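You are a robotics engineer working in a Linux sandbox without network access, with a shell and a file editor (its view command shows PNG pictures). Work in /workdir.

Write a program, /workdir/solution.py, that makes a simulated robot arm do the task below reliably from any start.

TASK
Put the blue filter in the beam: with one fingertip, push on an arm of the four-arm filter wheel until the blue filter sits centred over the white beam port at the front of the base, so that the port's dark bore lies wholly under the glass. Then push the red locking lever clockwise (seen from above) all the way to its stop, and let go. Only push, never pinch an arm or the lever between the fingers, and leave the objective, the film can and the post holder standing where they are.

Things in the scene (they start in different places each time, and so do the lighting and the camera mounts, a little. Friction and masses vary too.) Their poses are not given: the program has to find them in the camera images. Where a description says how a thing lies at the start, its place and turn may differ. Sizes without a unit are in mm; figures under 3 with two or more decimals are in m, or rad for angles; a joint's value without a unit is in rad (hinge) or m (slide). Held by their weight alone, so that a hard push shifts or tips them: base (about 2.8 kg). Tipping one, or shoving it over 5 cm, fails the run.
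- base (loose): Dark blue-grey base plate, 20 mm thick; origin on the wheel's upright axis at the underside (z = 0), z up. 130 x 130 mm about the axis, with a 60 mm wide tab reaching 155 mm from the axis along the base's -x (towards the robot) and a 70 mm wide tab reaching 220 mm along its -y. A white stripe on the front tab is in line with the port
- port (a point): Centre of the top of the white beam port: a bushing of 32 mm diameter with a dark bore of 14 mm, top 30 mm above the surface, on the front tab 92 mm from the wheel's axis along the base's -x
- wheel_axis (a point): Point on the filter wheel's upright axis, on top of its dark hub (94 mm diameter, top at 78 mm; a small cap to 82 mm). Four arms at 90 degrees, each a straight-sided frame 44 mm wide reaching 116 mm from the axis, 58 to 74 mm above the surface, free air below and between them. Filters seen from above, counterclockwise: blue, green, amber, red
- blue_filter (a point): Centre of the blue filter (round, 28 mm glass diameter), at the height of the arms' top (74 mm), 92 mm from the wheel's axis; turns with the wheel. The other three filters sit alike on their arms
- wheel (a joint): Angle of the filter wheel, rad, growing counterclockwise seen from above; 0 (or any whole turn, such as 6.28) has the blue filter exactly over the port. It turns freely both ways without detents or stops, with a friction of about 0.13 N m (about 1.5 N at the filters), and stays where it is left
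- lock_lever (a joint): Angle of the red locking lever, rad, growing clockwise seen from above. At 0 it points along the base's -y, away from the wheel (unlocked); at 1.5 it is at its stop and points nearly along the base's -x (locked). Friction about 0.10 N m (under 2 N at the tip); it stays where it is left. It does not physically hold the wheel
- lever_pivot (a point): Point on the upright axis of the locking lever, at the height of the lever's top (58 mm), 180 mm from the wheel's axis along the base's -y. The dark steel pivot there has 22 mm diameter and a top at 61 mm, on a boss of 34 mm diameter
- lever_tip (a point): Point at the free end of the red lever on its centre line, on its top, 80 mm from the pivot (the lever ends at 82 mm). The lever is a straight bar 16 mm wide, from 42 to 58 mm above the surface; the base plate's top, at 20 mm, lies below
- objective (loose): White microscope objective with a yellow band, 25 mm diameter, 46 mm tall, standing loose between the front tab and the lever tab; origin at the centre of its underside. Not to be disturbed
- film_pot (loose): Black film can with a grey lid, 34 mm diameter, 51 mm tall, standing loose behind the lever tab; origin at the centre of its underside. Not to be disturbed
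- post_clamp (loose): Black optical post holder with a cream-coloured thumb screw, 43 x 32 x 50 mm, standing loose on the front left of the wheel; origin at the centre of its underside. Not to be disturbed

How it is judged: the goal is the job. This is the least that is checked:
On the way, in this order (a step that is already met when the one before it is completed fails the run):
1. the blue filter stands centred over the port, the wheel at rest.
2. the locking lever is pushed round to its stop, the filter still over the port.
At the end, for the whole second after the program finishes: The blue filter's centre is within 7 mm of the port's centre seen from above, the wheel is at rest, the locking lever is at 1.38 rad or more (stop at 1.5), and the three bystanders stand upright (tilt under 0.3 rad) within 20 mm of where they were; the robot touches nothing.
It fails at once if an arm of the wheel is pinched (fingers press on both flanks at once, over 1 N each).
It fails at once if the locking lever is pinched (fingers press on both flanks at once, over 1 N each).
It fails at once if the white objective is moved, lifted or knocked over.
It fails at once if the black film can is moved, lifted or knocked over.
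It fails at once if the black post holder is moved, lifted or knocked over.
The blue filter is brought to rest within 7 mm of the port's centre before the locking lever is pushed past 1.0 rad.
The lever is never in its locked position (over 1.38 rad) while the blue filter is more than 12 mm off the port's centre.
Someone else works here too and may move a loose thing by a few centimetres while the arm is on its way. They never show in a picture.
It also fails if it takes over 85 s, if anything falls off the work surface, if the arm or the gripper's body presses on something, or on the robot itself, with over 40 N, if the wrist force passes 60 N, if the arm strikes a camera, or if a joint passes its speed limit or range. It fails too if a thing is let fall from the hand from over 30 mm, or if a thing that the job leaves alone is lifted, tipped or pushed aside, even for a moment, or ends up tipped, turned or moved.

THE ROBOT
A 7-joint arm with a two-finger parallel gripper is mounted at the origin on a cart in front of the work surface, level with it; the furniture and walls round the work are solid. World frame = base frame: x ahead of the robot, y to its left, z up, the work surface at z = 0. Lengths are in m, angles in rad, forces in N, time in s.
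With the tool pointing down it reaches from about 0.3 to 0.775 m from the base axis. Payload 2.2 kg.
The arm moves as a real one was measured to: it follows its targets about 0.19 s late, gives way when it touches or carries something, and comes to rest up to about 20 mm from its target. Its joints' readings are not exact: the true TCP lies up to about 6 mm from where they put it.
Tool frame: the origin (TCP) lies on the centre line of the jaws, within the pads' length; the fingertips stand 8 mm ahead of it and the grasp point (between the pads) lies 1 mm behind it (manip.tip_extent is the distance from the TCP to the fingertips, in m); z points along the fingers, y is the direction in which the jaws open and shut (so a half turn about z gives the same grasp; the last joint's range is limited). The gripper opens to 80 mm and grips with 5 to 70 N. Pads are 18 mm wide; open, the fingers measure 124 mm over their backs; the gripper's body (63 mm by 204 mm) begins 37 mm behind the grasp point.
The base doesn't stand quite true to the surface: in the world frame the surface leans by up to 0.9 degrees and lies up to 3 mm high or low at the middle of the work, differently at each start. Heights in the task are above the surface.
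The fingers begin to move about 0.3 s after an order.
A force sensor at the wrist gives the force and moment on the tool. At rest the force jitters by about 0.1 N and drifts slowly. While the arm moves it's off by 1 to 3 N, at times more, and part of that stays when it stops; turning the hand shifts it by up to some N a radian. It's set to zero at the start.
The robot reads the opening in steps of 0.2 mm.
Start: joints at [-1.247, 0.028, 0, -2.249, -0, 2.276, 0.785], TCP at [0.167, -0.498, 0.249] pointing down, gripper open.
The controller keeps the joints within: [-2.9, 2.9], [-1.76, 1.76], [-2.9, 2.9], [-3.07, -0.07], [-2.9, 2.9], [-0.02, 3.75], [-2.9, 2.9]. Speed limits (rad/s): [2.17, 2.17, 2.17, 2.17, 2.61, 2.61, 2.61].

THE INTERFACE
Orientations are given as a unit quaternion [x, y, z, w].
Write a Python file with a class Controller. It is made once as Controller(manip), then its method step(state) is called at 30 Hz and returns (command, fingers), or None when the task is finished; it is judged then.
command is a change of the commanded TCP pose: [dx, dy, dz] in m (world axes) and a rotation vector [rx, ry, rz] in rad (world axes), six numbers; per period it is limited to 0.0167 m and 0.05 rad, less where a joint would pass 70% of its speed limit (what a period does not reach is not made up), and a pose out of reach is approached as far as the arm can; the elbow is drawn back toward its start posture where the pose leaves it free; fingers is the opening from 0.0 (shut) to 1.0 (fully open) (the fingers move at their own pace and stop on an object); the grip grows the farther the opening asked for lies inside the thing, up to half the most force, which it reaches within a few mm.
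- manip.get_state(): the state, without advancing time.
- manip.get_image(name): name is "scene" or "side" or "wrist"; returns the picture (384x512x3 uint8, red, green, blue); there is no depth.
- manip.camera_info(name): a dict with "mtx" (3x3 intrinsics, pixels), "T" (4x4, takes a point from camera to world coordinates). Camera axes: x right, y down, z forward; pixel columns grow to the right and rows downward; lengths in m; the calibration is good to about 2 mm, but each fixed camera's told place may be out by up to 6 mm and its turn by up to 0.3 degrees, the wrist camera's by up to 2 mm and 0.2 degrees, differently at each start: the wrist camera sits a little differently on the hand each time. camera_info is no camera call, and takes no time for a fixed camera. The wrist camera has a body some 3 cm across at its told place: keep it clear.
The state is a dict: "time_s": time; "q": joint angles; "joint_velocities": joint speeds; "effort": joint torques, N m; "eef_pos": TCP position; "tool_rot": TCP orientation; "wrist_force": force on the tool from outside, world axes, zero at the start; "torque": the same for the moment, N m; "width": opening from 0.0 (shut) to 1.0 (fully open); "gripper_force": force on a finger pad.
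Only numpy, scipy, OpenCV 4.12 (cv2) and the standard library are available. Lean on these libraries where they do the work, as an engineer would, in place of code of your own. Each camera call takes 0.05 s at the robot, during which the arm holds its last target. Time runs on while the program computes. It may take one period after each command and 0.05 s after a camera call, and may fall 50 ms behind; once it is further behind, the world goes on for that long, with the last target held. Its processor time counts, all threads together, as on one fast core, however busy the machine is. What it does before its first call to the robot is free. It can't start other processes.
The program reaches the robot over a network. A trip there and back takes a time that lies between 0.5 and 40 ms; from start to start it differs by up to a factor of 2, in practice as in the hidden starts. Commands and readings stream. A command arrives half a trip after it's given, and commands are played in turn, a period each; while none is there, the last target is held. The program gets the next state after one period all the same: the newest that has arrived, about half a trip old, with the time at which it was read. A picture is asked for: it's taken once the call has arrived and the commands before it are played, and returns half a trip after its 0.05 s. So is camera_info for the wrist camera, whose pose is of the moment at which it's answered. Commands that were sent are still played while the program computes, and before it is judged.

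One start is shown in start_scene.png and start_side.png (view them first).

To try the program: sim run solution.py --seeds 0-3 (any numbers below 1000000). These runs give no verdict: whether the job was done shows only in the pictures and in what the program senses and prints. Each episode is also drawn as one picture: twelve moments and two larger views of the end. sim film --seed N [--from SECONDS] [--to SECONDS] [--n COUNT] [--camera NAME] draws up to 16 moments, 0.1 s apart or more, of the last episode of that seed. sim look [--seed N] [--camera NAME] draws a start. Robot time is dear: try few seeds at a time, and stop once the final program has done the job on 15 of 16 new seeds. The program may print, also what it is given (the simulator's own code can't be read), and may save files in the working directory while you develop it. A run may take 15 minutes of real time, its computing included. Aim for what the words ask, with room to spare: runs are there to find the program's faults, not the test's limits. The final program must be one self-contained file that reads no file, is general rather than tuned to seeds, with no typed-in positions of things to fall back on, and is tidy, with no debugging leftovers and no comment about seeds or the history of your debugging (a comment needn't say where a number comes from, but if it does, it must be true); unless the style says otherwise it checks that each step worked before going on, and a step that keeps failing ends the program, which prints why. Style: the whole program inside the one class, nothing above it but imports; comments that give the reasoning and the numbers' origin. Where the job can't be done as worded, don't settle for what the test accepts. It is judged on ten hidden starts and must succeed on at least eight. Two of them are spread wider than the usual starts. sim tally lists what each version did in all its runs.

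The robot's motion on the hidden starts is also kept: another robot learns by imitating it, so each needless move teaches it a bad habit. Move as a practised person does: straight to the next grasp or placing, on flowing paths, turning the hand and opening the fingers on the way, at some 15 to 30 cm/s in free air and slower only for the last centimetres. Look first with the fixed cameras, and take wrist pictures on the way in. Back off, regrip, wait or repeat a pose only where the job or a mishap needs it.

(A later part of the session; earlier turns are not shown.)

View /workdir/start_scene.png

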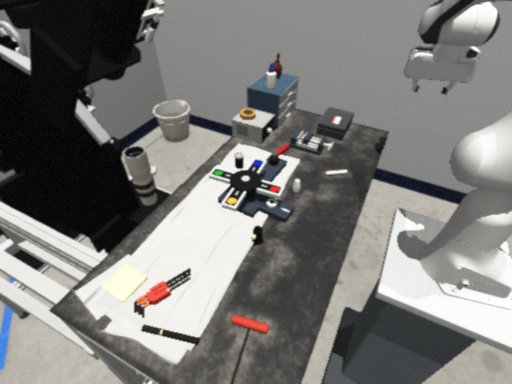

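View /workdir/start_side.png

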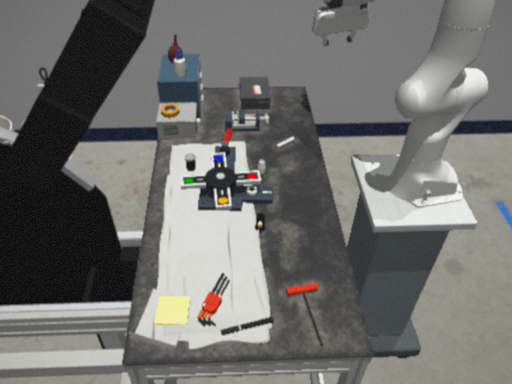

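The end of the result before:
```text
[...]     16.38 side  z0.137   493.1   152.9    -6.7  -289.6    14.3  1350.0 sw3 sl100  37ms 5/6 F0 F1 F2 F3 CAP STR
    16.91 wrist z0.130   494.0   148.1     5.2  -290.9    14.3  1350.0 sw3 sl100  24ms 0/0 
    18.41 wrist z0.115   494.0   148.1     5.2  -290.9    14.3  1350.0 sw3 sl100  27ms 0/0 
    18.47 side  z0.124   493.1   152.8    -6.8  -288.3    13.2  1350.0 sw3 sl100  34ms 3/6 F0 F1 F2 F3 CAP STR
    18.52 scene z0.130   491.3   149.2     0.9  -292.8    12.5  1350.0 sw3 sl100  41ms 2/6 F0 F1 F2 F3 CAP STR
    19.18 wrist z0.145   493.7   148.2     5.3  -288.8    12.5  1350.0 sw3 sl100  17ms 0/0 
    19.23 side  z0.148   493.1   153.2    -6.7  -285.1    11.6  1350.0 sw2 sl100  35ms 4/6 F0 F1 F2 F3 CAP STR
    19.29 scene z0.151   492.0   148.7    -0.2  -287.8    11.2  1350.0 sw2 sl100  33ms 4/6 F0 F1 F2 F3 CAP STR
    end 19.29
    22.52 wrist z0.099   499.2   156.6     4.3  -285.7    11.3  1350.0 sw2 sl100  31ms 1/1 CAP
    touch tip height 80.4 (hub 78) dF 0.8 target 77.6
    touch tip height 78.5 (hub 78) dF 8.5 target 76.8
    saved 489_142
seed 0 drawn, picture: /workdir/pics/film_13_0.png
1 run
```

```bash
cd /workdir; cat > lg.py <<'E'
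import pickle,sys,numpy as np,cv2
from scipy.spatial.transform import Rotation as R
np.set_printoptions(precision=1,suppress=True,linewidth=200)
log,pics=pickle.load(open(f'data/r_{sys.argv[1]}.pkl','rb'))
t0,t1,k=float(sys.argv[2]),float(sys.argv[3]),int(sys.argv[4])
prev=None
for i,(st,t,trim,h,m) in enumerate(log):
    if t0<=st['time_s']<=t1 and i%k==0:
        p=log[max(i-1,0)];v=np.linalg.norm(h[:3]-p[3][:3])/max(st['time_s']-p[0]['time_s'],1e-3)
        c=complex(*(h[:2]-m[:2]))*np.exp(-1j*m[3]);l=c+.18j
        print(f"{st['time_s']:5.2f} v{v*100:3.0f}",t*1e3,h*1e3,'trim',trim*1e3,'F',st['wrist_force'],f'tip{(h[2]-.008-m[2])*1e3:.0f} W r{abs(c)*1e3:.0f} a{np.angle(-c):.2f} L r{abs(l)*1e3:.0f} a{-np.angle(l*1j):.2f}')
ims=[]
for t,v in pics:
    if t0<=t<=t1 and v[0]=='wrist':
        im=v[1].copy();cv2.putText(im,f'{t:.2f}',(5,25),0,.8,(255,0,255),2);ims.append(im)
if ims:
    ims+=[ims[0]*0]*(-len(ims)%3)
    cv2.imwrite('o.png',np.vstack([np.hstack(ims[i:i+3]) for i in range(0,len(ims),3)])[...,::-1])
E
python3 lg.py 489_142 2.5 13 3; sim film --seed 0 --from 7 --to 13.5 --n 12 --camera wrist
```

View /workdir/o.png

```text
 2.58 v 28 [ 379.6  101.1  206.8 -276.4] [ 353.5   57.6  223.4 -351.1] trim [  3.2   6.1  -2.8 -12. ] F [-0.9  1.1  0.5] tip217 W r159 a0.62 L r156 a2.17
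 2.67 v 21 [ 388.8  127.   198.1 -232.4] [ 362.2   77.6  217.9 -320.2] trim [ 5.4  6.9 -4.  -9.8] F [-0.8  0.  -0.4] tip212 W r142 a0.53 L r163 a2.30
 2.77 v 23 [ 397.6  151.8  187.4 -189. ] [ 372.3   96.1  211.9 -283.1] trim [ 6.8  7.  -4.8 -9.5] F [-0.1 -0.5 -1.3] tip205 W r125 a0.44 L r170 a2.41
 2.88 v 27 [ 405.6  174.   174.4 -150.7] [ 383.1  118.3  204.2 -240.6] trim [ 7.8  8.  -5.8 -8.8] F [-0.5 -1.4  0.3] tip198 W r108 a0.28 L r183 a2.54
 2.98 v 29 [ 412.   192.1  159.6 -125.4] [ 393.3  142.7  194.5 -196.3] trim [ 8.6  9.3 -7.  -8.1] F [-0.5 -0.6  0.5] tip188 W r95 a0.05 L r199 a2.64
 3.13 v 28 [ 417.2  205.   144.3 -115.2] [ 407.3  179.4  174.2 -138.3] trim [ 9.1 10.4 -8.2 -7.6] F [-1.1  0.4  0.3] tip159 W r96 a-0.34 L r231 a2.74
 3.23 v 23 [ 422.3  212.6  131.2 -112. ] [ 413.1  198.3  158.6 -120.6] trim [ 9.3 10.8 -9.6 -7.4] F [-0.5  0.3 -0.9] tip144 W r100 a-0.54 L r247 a2.79
 3.39 v 16 [ 424.8  215.7  118.2 -110.8] [ 421.8  212.9  136.3 -107.7] trim [ 9.2 10.2 -9.7 -8.2] F [-1.2 -0.3  0.4] tip123 W r102 a-0.70 L r258 a2.83
 3.49 v 13 [ 424.5  215.5  105.7 -110.1] [ 426.   217.6  123.7 -106.3] trim [ 8.7  9.5 -9.3 -9.2] F [-0.6  0.6 -0.6] tip110 W r102 a-0.76 L r261 a2.85
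 3.59 v 11 [ 422.4  213.2   94.4 -109.7] [ 428.9  219.6  112.6 -105.5] trim [  8.    8.7  -8.1 -10.3] F [-1.   0.3  0.1] tip99 W r102 a-0.79 L r263 a2.87
 3.69 v 11 [ 419.2  209.3   85.1 -109.6] [ 429.5  219.4  101.4 -105.9] trim [  7.    7.9  -7.  -11.2] F [-0.8 -0.6  0.2] tip88 W r101 a-0.80 L r262 a2.87
 3.79 v 10 [ 414.5  202.9   79.6 -108. ] [ 428.7  218.    90.8 -106.4] trim [  5.9   7.1  -6.  -11.9] F [-0.9 -0.7  0.1] tip77 W r101 a-0.78 L r261 a2.86
 3.89 v  9 [408.6 193.9  77.8 -93.5] [ 427.4  215.5   81.7 -107.7] trim [  4.4   6.   -5.1 -12.5] F [-0.3  0.1 -0.8] tip68 W r100 a-0.76 L r259 a2.86
 3.99 v 10 [403.1 183.5  77.7 -50. ] [ 423.7  210.7   74.5 -113.9] trim [  2.7   4.7  -4.1 -12. ] F [-0.7  0.9 -0. ] tip61 W r99 a-0.70 L r255 a2.84
 4.09 v 10 [398.7 172.4  77.7  21. ] [ 418.1  204.    69.3 -107.6] trim [ 0.9  3.  -2.6 -9.8] F [-0.7 -0.4 -0.1] tip56 W r99 a-0.61 L r250 a2.81
 4.19 v 11 [395.8 160.9  77.7 103. ] [411.8 195.5  65.9 -65.9] trim [-0.8  0.9 -0.4 -7.6] F [-0.5 -0.9 -0.3] tip52 W r99 a-0.50 L r244 a2.78
 4.29 v 12 [394.3 149.   77.7 185.8] [406.8 185.4  65.9  -0. ] trim [-2.3 -1.4  2.  -5.2] F [-1.3  2.1 -0.9] tip52 W r99 a-0.39 L r236 a2.74
 4.39 v 14 [394.1 137.1  77.7 268.4] [402.7 172.5  67.5  78.3] trim [-3.7 -3.6  4.1 -2.1] F [-2.   2.8 -1.3] tip54 W r98 a-0.25 L r225 a2.71
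 4.49 v 16 [395.4 125.3  77.7 350.7] [399.6 157.7  70.2 161.5] trim [-4.9 -5.3  5.8  1.2] F [-1.2  2.5 -1.5] tip57 W r97 a-0.09 L r213 a2.67
 4.59 v 16 [398.  113.6  77.7 432.8] [397.8 142.2  73.4 246.2] trim [-5.7 -6.3  6.9  4.1] F [-0.6  1.2 -1.5] tip60 W r98 a0.06 L r199 a2.63
 4.69 v 14 [402.  102.4  77.7 514.8] [397.  127.7  76.5 331.4] trim [-6.2 -6.7  7.3  6.5] F [-2.  -0.2 -0.1] tip63 W r100 a0.21 L r187 a2.59
 4.79 v 12 [407.3  91.7  77.7 596.5] [397.4 114.9  78.9 417. ] trim [-6.3 -6.8  7.2  8.3] F [-1.7  0.6 -1.1] tip65 W r102 a0.34 L r175 a2.56
 4.89 v 12 [413.8  81.7  77.7 678. ] [399.3 103.2  80.4 501.9] trim [-5.9 -6.8  6.8  9.4] F [-1.4  0.6 -0.1] tip67 W r104 a0.45 L r164 a2.53
 4.99 v 12 [421.1  72.7  77.7 757.3] [402.3  91.9  80.9 585.7] trim [-5.2 -6.6  6.1 10.1] F [-0.2  0.7  0.4] tip67 W r106 a0.56 L r153 a2.51
 5.09 v 11 [428.6  65.3  77.7 828.8] [405.4  80.9  81.  667.1] trim [-3.9 -6.4  5.5 10.6] F [-2.4  0.8 -1.6] tip67 W r109 a0.66 L r142 a2.49
 5.19 v 11 [435.1  59.9  77.7 886.3] [410.5  70.9  82.3 744.4] trim [-2.1 -5.9  4.7 11.5] F [-2.7 -1.4 -1.3] tip69 W r111 a0.76 L r131 a2.48
 5.29 v 10 [440.2  56.3  77.7 928.6] [417.2  62.8  83.9 813.4] trim [ 0.1 -5.3  3.5 13. ] F [-2.1 -1.3 -0.8] tip70 W r112 a0.85 L r121 a2.48
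 5.46 v  8 [444.2  53.7  77.7 961.4] [429.   53.8  83.9 900.3] trim [ 2.1 -4.5  2.2 15. ] F [-4.  -2.5  1.2] tip70 W r110 a0.99 L r107 a2.54
 5.56 v  6 [447.7  51.4  77.8 993.3] [435.4  50.4  83.2 930.4] trim [ 3.6 -3.7  1.1 17.8] F [-2.7 -2.5  2.3] tip69 W r110 a1.06 L r100 a2.57
 5.66 v  5 [ 450.2   49.9   77.9 1016. ] [440.2  48.6  82.5 956.8] trim [ 4.6 -2.7  0.1 19.7] F [-2.8 -2.1  1.7] tip69 W r108 a1.10 L r97 a2.61
 5.76 v  4 [ 451.5   49.1   78.  1027.5] [444.4  47.3  81.8 986.2] trim [ 5.2 -1.8 -0.8 20.3] F [-2.7 -2.5  1.1] tip68 W r108 a1.14 L r94 a2.64
 5.86 v  4 [ 451.9   48.9   78.  1031. ] [ 448.3   46.2   80.7 1009.3] trim [ 5.6 -1.  -1.4 21.3] F [-2.6 -2.2  1.2] tip67 W r107 a1.18 L r91 a2.68
 5.96 v  3 [ 451.9   48.8   78.  1032.2] [ 451.3   45.8   79.5 1023.9] trim [ 5.8 -0.3 -1.8 22. ] F [-2.3 -2.   1.1] tip65 W r106 a1.21 L r89 a2.71
 6.09 v  1 [ 451.7   49.    78.3 1032.2] [ 453.1   46.4   77.9 1034. ] trim [ 5.6  0.3 -1.9 21.7] F [-2.4 -2.1  0.9] tip64 W r104 a1.22 L r90 a2.73
 6.19 v  1 [ 450.2   49.6   80.6 1032.2] [ 453.3   47.1   77.1 1037.4] trim [ 5.3  0.7 -1.7 20.9] F [-2.7 -2.4  0.7] tip63 W r104 a1.22 L r90 a2.73
 6.29 v  1 [ 447.5   50.9   87.9 1032.1] [ 453.2   47.6   76.8 1039.8] trim [ 5.   1.  -1.5 19.5] F [-2.1 -2.5  0.2] tip63 W r103 a1.21 L r91 a2.73
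 6.39 v  2 [ 446.1   50.3  100.3 1028.6] [ 453.2   48.8   76.8 1042.7] trim [ 4.6  1.2 -1.  17.6] F [-1.4 -2.1 -0.2] tip62 W r102 a1.21 L r92 a2.74
 6.49 v  3 [ 449.3   42.8  113.9 1013.8] [ 453.1   50.9   78.3 1042.4] trim [ 3.7  1.2  0.4 15.5] F [-1.6 -1.2 -1.3] tip64 W r100 a1.20 L r94 a2.74
 6.59 v  9 [458.   25.3 123.8 983.5] [ 453.5   51.2   84.8 1037.7] trim [ 2.3  1.1  2.9 13.7] F [-1.7 -1.  -1.8] tip70 W r100 a1.20 L r94 a2.75
 6.69 v 17 [469.9   1.4 128.1 944.5] [ 456.3   46.2   97.3 1024.4] trim [ 0.8  0.7  6.  12. ] F [ 0.2 -0.1 -0.1] tip83 W r103 a1.25 L r88 a2.76
 6.79 v 24 [482.2 -23.4 128.3 905.1] [462.5  32.6 112.8 999.5] trim [-0.5 -0.1  8.4  9.8] F [-1.4 -0.7 -0.2] tip99 W r114 a1.34 L r73 a2.78
 6.89 v 29 [493.5 -46.1 125.8 868.7] [471.1  10.7 126.8 964.8] trim [-1.2 -1.4  9.3  6.7] F [-1.  -1.1  2.4] tip112 W r133 a1.45 L r50 a2.82
 7.05 v 30 [503.2 -65.8 121.1 836.6] [485.  -32.3 138.5 901. ] trim [-1.1 -2.4  8.1  3.6] F [-0.9 -2.4  1.6] tip125 W r174 a1.58 L r6 a-2.87
 7.15 v 22 [510.5 -81.6 113.4 811. ] [491.9 -56.1 139.3 866.7] trim [-0.1 -2.5  5.2  1. ] F [-0.3 -1.8  1.9] tip125 W r198 a1.62 L r20 a-0.52
 7.25 v 15 [514.6 -92.1 103.  796.2] [497.1 -71.3 135.2 840.4] trim [ 1.2 -1.7  2.2 -0.5] F [-1.7 -1.2 -0.3] tip121 W r213 a1.65 L r36 a-0.46
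 7.41 v 15 [514.8 -97.4  91.2 791.2] [504.7 -88.2 120.9 809.6] trim [ 2.7 -1.  -0.4 -1.5] F [-1.6 -0.9  0.9] tip107 W r230 a1.68 L r55 a-0.47
 7.51 v 14 [512.1 -99.8  79.6 790.6] [508.3 -94.8 108.2 797.9] trim [ 4.2 -1.  -2.6 -2.7] F [-1.3 -1.3 -0.3] tip94 W r237 a1.69 L r62 a-0.48
 7.61 v 13 [ 507.5 -101.6   69.5  790.5] [510.6 -97.8  95.8 792.4] trim [ 5.2 -1.  -4.  -3.1] F [-0.9 -1.3 -0.4] tip82 W r240 a1.70 L r66 a-0.50
 7.71 v 13 [ 500.4 -103.4   62.9  790.1] [510.7 -99.3  82.9 789. ] trim [ 5.7 -1.  -4.5 -3. ] F [-1.1 -0.5  0. ] tip69 W r242 a1.70 L r67 a-0.49
 7.81 v 12 [ 490.3 -104.9   60.5  784.8] [ 508.8 -100.6   70.5  785.3] trim [ 5.7 -1.1 -4.7 -2.2] F [-0.6 -0.6 -0.6] tip57 W r243 a1.69 L r68 a-0.46
 7.91 v 10 [ 478.7 -105.3   60.2  765.3] [ 506.2 -102.5   60.7  782.4] trim [ 5.  -1.3 -4.3 -0.8] F [-0.9 -0.2  0.3] tip47 W r245 a1.68 L r69 a-0.41
 8.01 v  9 [ 467.  -103.6   60.2  729.6] [ 500.6 -104.8   54.2  777.7] trim [ 3.4 -1.3 -3.3  0.9] F [-0.9 -1.6 -0.6] tip40 W r247 a1.66 L r69 a-0.32
 8.11 v 10 [455.9 -99.7  60.2 685.9] [ 492.2 -106.5   49.9  767.8] trim [ 1.1 -1.2 -1.5  1.6] F [-0.7 -1.4  0.3] tip36 W r248 a1.63 L r69 a-0.20
 8.21 v 11 [445.6 -94.   60.2 640. ] [ 481.6 -106.9   47.2  750.1] trim [-1.5 -0.7  1.  -0.6] F [-0.1 -0.3  1.3] tip33 W r249 a1.58 L r69 a-0.04
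 8.31 v 11 [436.5 -87.1  60.2 593.9] [ 471.4 -105.3   48.   716.7] trim [-4.4  0.1  3.5 -5.3] F [ 0.7 -2.7 -1.2] tip34 W r248 a1.54 L r68 a0.11
 8.41 v 14 [429.5 -80.2  60.2 552.7] [ 458.9 -102.1   49.9  672.2] trim [ -7.    1.5   5.7 -10.9] F [ 0.1 -3.3 -0.8] tip36 W r246 a1.49 L r69 a0.29
 8.51 v 14 [424.8 -74.1  60.2 520.9] [446.3 -96.3  52.5 624. ] trim [ -9.    3.2   7.4 -16.1] F [-0.7 -2.  -1.1] tip39 W r243 a1.44 L r69 a0.50
 8.61 v 14 [421.8 -69.3  60.2 498.1] [435.3 -88.2  55.7 578.8] trim [-10.3   4.7   8.5 -20.8] F [-0.7 -4.5 -1.8] tip42 W r237 a1.38 L r69 a0.69
 8.71 v 12 [419.9 -65.6  60.2 481.6] [426.4 -79.5  58.8 541.3] trim [-10.8   5.9   9.  -24.7] F [-0.9 -4.3 -0.5] tip45 W r231 a1.34 L r70 a0.87
 8.81 v  9 [418.7 -62.9  60.2 470. ] [419.6 -71.9  61.1 511.9] trim [-10.6   6.5   9.  -25. ] F [-0.8 -3.1 -1.9] tip47 W r226 a1.30 L r72 a1.01
 8.91 v  6 [418.1 -61.4  60.2 463.4] [415.1 -66.4  62.4 490.1] trim [ -9.7   6.7   8.6 -25. ] F [-1.4 -3.7 -1.2] tip48 W r223 a1.27 L r73 a1.11
 9.01 v  3 [417.9 -60.9  60.2 461.3] [412.7 -63.   63.  475.5] trim [ -8.5   6.7   8.1 -25. ] F [-1.2 -3.6 -1.3] tip49 W r220 a1.26 L r75 a1.16
 9.11 v  1 [417.9 -60.8  60.2 461. ] [411.7 -61.9  63.  466. ] trim [ -7.2   6.7   7.5 -25. ] F [-1.9 -4.1 -0.5] tip49 W r220 a1.25 L r75 a1.18
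 9.21 v  0 [417.9 -60.8  60.2 461. ] [411.7 -61.9  63.  461.5] trim [ -6.    6.9   6.9 -25. ] F [-2.2 -3.7 -0.4] tip49 W r220 a1.25 L r75 a1.18
 9.31 v  0 [417.9 -60.8  60.2 461. ] [411.7 -61.9  63.  459.7] trim [ -4.8   7.1   6.4 -24.8] F [-1.9 -3.7 -0.1] tip49 W r220 a1.25 L r75 a1.18
 9.41 v  0 [417.9 -60.8  60.2 461. ] [411.7 -61.9  63.  459. ] trim [ -3.5   7.3   5.8 -24.4] F [-2.2 -3.7  0.1] tip49 W r220 a1.25 L r75 a1.18
 9.51 v  0 [417.9 -60.8  60.2 461. ] [411.7 -61.9  63.  458.7] trim [ -2.3   7.6   5.2 -24. ] F [-2.1 -3.8 -0.4] tip49 W r220 a1.25 L r75 a1.18
 9.61 v  0 [417.9 -60.8  60.2 461. ] [411.8 -61.9  63.1 458.6] trim [ -1.    7.8   4.7 -23.5] F [-1.7 -4.1 -0.3] tip49 W r220 a1.25 L r75 a1.18
 9.71 v  0 [417.9 -60.8  60.2 461. ] [411.9 -61.8  63.1 458.7] trim [  0.2   8.    4.1 -23. ] F [-2.  -4.3 -0.8] tip49 W r220 a1.25 L r75 a1.18
 9.81 v  0 [417.9 -60.9  60.3 461. ] [412.1 -61.7  63.2 458.8] trim [  1.3   8.2   3.5 -22.6] F [-2.2 -4.6 -0.6] tip49 W r219 a1.25 L r75 a1.18
 9.91 v  0 [417.9 -61.9  61.6 461. ] [412.2 -61.6  63.2 459. ] trim [  2.5   8.3   2.9 -22.2] F [-2.2 -4.5 -1. ] tip49 W r219 a1.25 L r75 a1.18
10.01 v  1 [417.8 -64.6  67.  461. ] [412.9 -61.4  63.5 459.5] trim [  3.5   8.5   2.3 -21.8] F [-2.1 -3.2 -1. ] tip49 W r219 a1.25 L r74 a1.18
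10.11 v  3 [417.8 -67.4  77.8 461. ] [414.7 -60.6  64.3 461. ] trim [  4.3   8.4   1.6 -21.7] F [-1.4 -1.  -0.2] tip50 W r217 a1.26 L r72 a1.18
10.21 v  4 [417.7 -68.7  91.9 461. ] [418.1 -60.1  66.  462. ] trim [  4.5   7.8   1.4 -21.9] F [-1.8 -0.2 -0.7] tip52 W r216 a1.27 L r69 a1.18
10.31 v  6 [417.7 -68.8 106.8 461. ] [421.9 -60.9  70.  460.9] trim [  3.9   6.6   2.3 -21.9] F [-1.2 -1.3 -0.9] tip56 W r215 a1.29 L r65 a1.15
10.41 v 10 [417.7 -68.8 120.4 461. ] [424.3 -62.1  78.4 459.2] trim [  2.8   5.3   4.4 -21.7] F [-2.  -0.4 -0.6] tip64 W r216 a1.30 L r63 a1.12
10.51 v 15 [417.7 -68.8 129.7 461. ] [426.  -63.5  91.8 456.9] trim [  1.2   4.1   7.  -21. ] F [-0.8 -1.6 -0.2] tip78 W r216 a1.31 L r62 a1.08
10.61 v 17 [417.7 -68.8 133.4 461. ] [426.9 -64.8 108.4 454.3] trim [ -0.5   3.3   9.4 -19.8] F [-1.  -1.9 -0.3] tip94 W r217 a1.32 L r62 a1.06
10.71 v 16 [417.7 -68.8 134.  461. ] [427.7 -65.9 124.8 452. ] trim [ -2.5   2.6  10.8 -18.2] F [-0.8 -1.6  1.3] tip111 W r218 a1.32 L r62 a1.04
10.98 v  2 [417.7 -68.8 134.4 461. ] [424.4 -66.8 143.6 448.7] trim [ -4.    2.2   8.9 -15.7] F [-1.  -0.9  0.2] tip130 W r228 a1.55 L r48 a0.08
11.08 v  2 [417.7 -68.8 137.3 461. ] [422.5 -66.5 142.6 448.6] trim [ -5.    1.8   7.1 -13.2] F [-1.1 -1.2 -0.5] tip129 W r229 a1.55 L r49 a0.12
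11.18 v  2 [417.7 -68.8 144.  461. ] [420.6 -66.4 141.3 448.3] trim [ -5.7   1.3   5.6 -10.7] F [-1.5 -0.6 -0.5] tip127 W r229 a1.54 L r50 a0.15
11.28 v  0 [417.7 -68.8 150.8 461. ] [419.8 -66.5 140.8 447.7] trim [-6.2  0.9  4.6 -8.1] F [-1.4 -1.  -0.5] tip127 W r230 a1.53 L r50 a0.16
11.38 v  2 [417.7 -68.8 153.7 461. ] [419.7 -66.8 142.1 447.1] trim [-6.6  0.4  4.5 -5.3] F [-1.4 -1.1 -0.6] tip128 W r230 a1.53 L r50 a0.16
11.48 v  4 [417.7 -68.8 154.  461. ] [419.3 -67.1 145.6 448.1] trim [-6.9  0.1  5.2 -2.7] F [-1.2 -0.7 -1. ] tip132 W r230 a1.53 L r51 a0.17
11.82 v  1 [417.2 -68.9 153.9 458.9] [419.4 -67.8 155.4 453.1] trim [-7.2 -0.1  5.  -1. ] F [-1.1 -1.1 -0.2] tip142 W r228 a1.53 L r49 a0.17
11.92 v  1 [413.7 -69.8 151.8 441.5] [419.1 -67.8 155.3 453.6] trim [-7.6 -0.3  4.8  0.5] F [-0.8 -1.   0.1] tip142 W r229 a1.53 L r49 a0.18
12.02 v  2 [406.3 -71.6 144.  394.4] [418.1 -68.  154.6 452.8] trim [-7.8 -0.5  4.6  1.9] F [-0.7 -0.9 -0.2] tip141 W r229 a1.53 L r50 a0.20
12.12 v  6 [399.3 -73.4 129.4 326.6] [414.6 -69.2 152.3 448. ] trim [-7.9 -0.7  4.5  2.1] F [-0.2 -0.7  0.7] tip139 W r231 a1.52 L r53 a0.24
12.22 v 11 [395.9 -74.  112.4 265.2] [407.  -71.9 147.1 419. ] trim [-7.9 -0.6  4.3 -0.8] F [-0.7 -1.3  0.9] tip134 W r237 a1.49 L r59 a0.33
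12.32 v 13 [394.2 -73.2  97.2 229.2] [398.6 -74.5 138.9 364.8] trim [-7.7 -0.4  3.1 -6.2] F [-0.9 -0.8  0.3] tip125 W r242 a1.46 L r66 a0.41
12.48 v 15 [392.2 -71.1  84.4 217.4] [388.  -74.7 117.3 280.9] trim [ -6.6  -0.2   0.5 -14. ] F [-2.2  0.6  0.1] tip104 W r247 a1.42 L r74 a0.51
12.58 v 12 [389.7 -68.2  73.3 216.2] [385.3 -74.2 105.  255.8] trim [ -4.9   0.   -2.  -21. ] F [-1.4 -0.3 -0.1] tip92 W r248 a1.41 L r76 a0.54
12.68 v 12 [387.  -64.5  64.9 216.2] [384.8 -74.1  93.3 236.4] trim [ -3.3   0.4  -3.6 -25. ] F [-1.4 -1.2  0.1] tip80 W r248 a1.41 L r76 a0.55
12.78 v 13 [384.2 -59.8  60.7 216.2] [383.6 -73.2  80.7 223.9] trim [ -2.    1.3  -5.  -25. ] F [-1.9 -0.7  0.3] tip67 W r248 a1.40 L r76 a0.57
12.88 v 12 [381.4 -54.3  59.7 216.2] [381.8 -70.4  68.7 216.9] trim [ -0.8   2.3  -5.8 -25. ] F [-1.7 -0.7 -0.1] tip55 W r246 a1.39 L r76 a0.61
12.98 v  3 [381.5 -54.5  59.9 216.2] [384.5 -69.6  68.6 212.4] trim [ -0.4   3.9  -6.9 -24.5] F [-0.9 -3.3  3.2] tip55 W r244 a1.40 L r73 a0.60
picture: /workdir/pics/part_0_0.png
```

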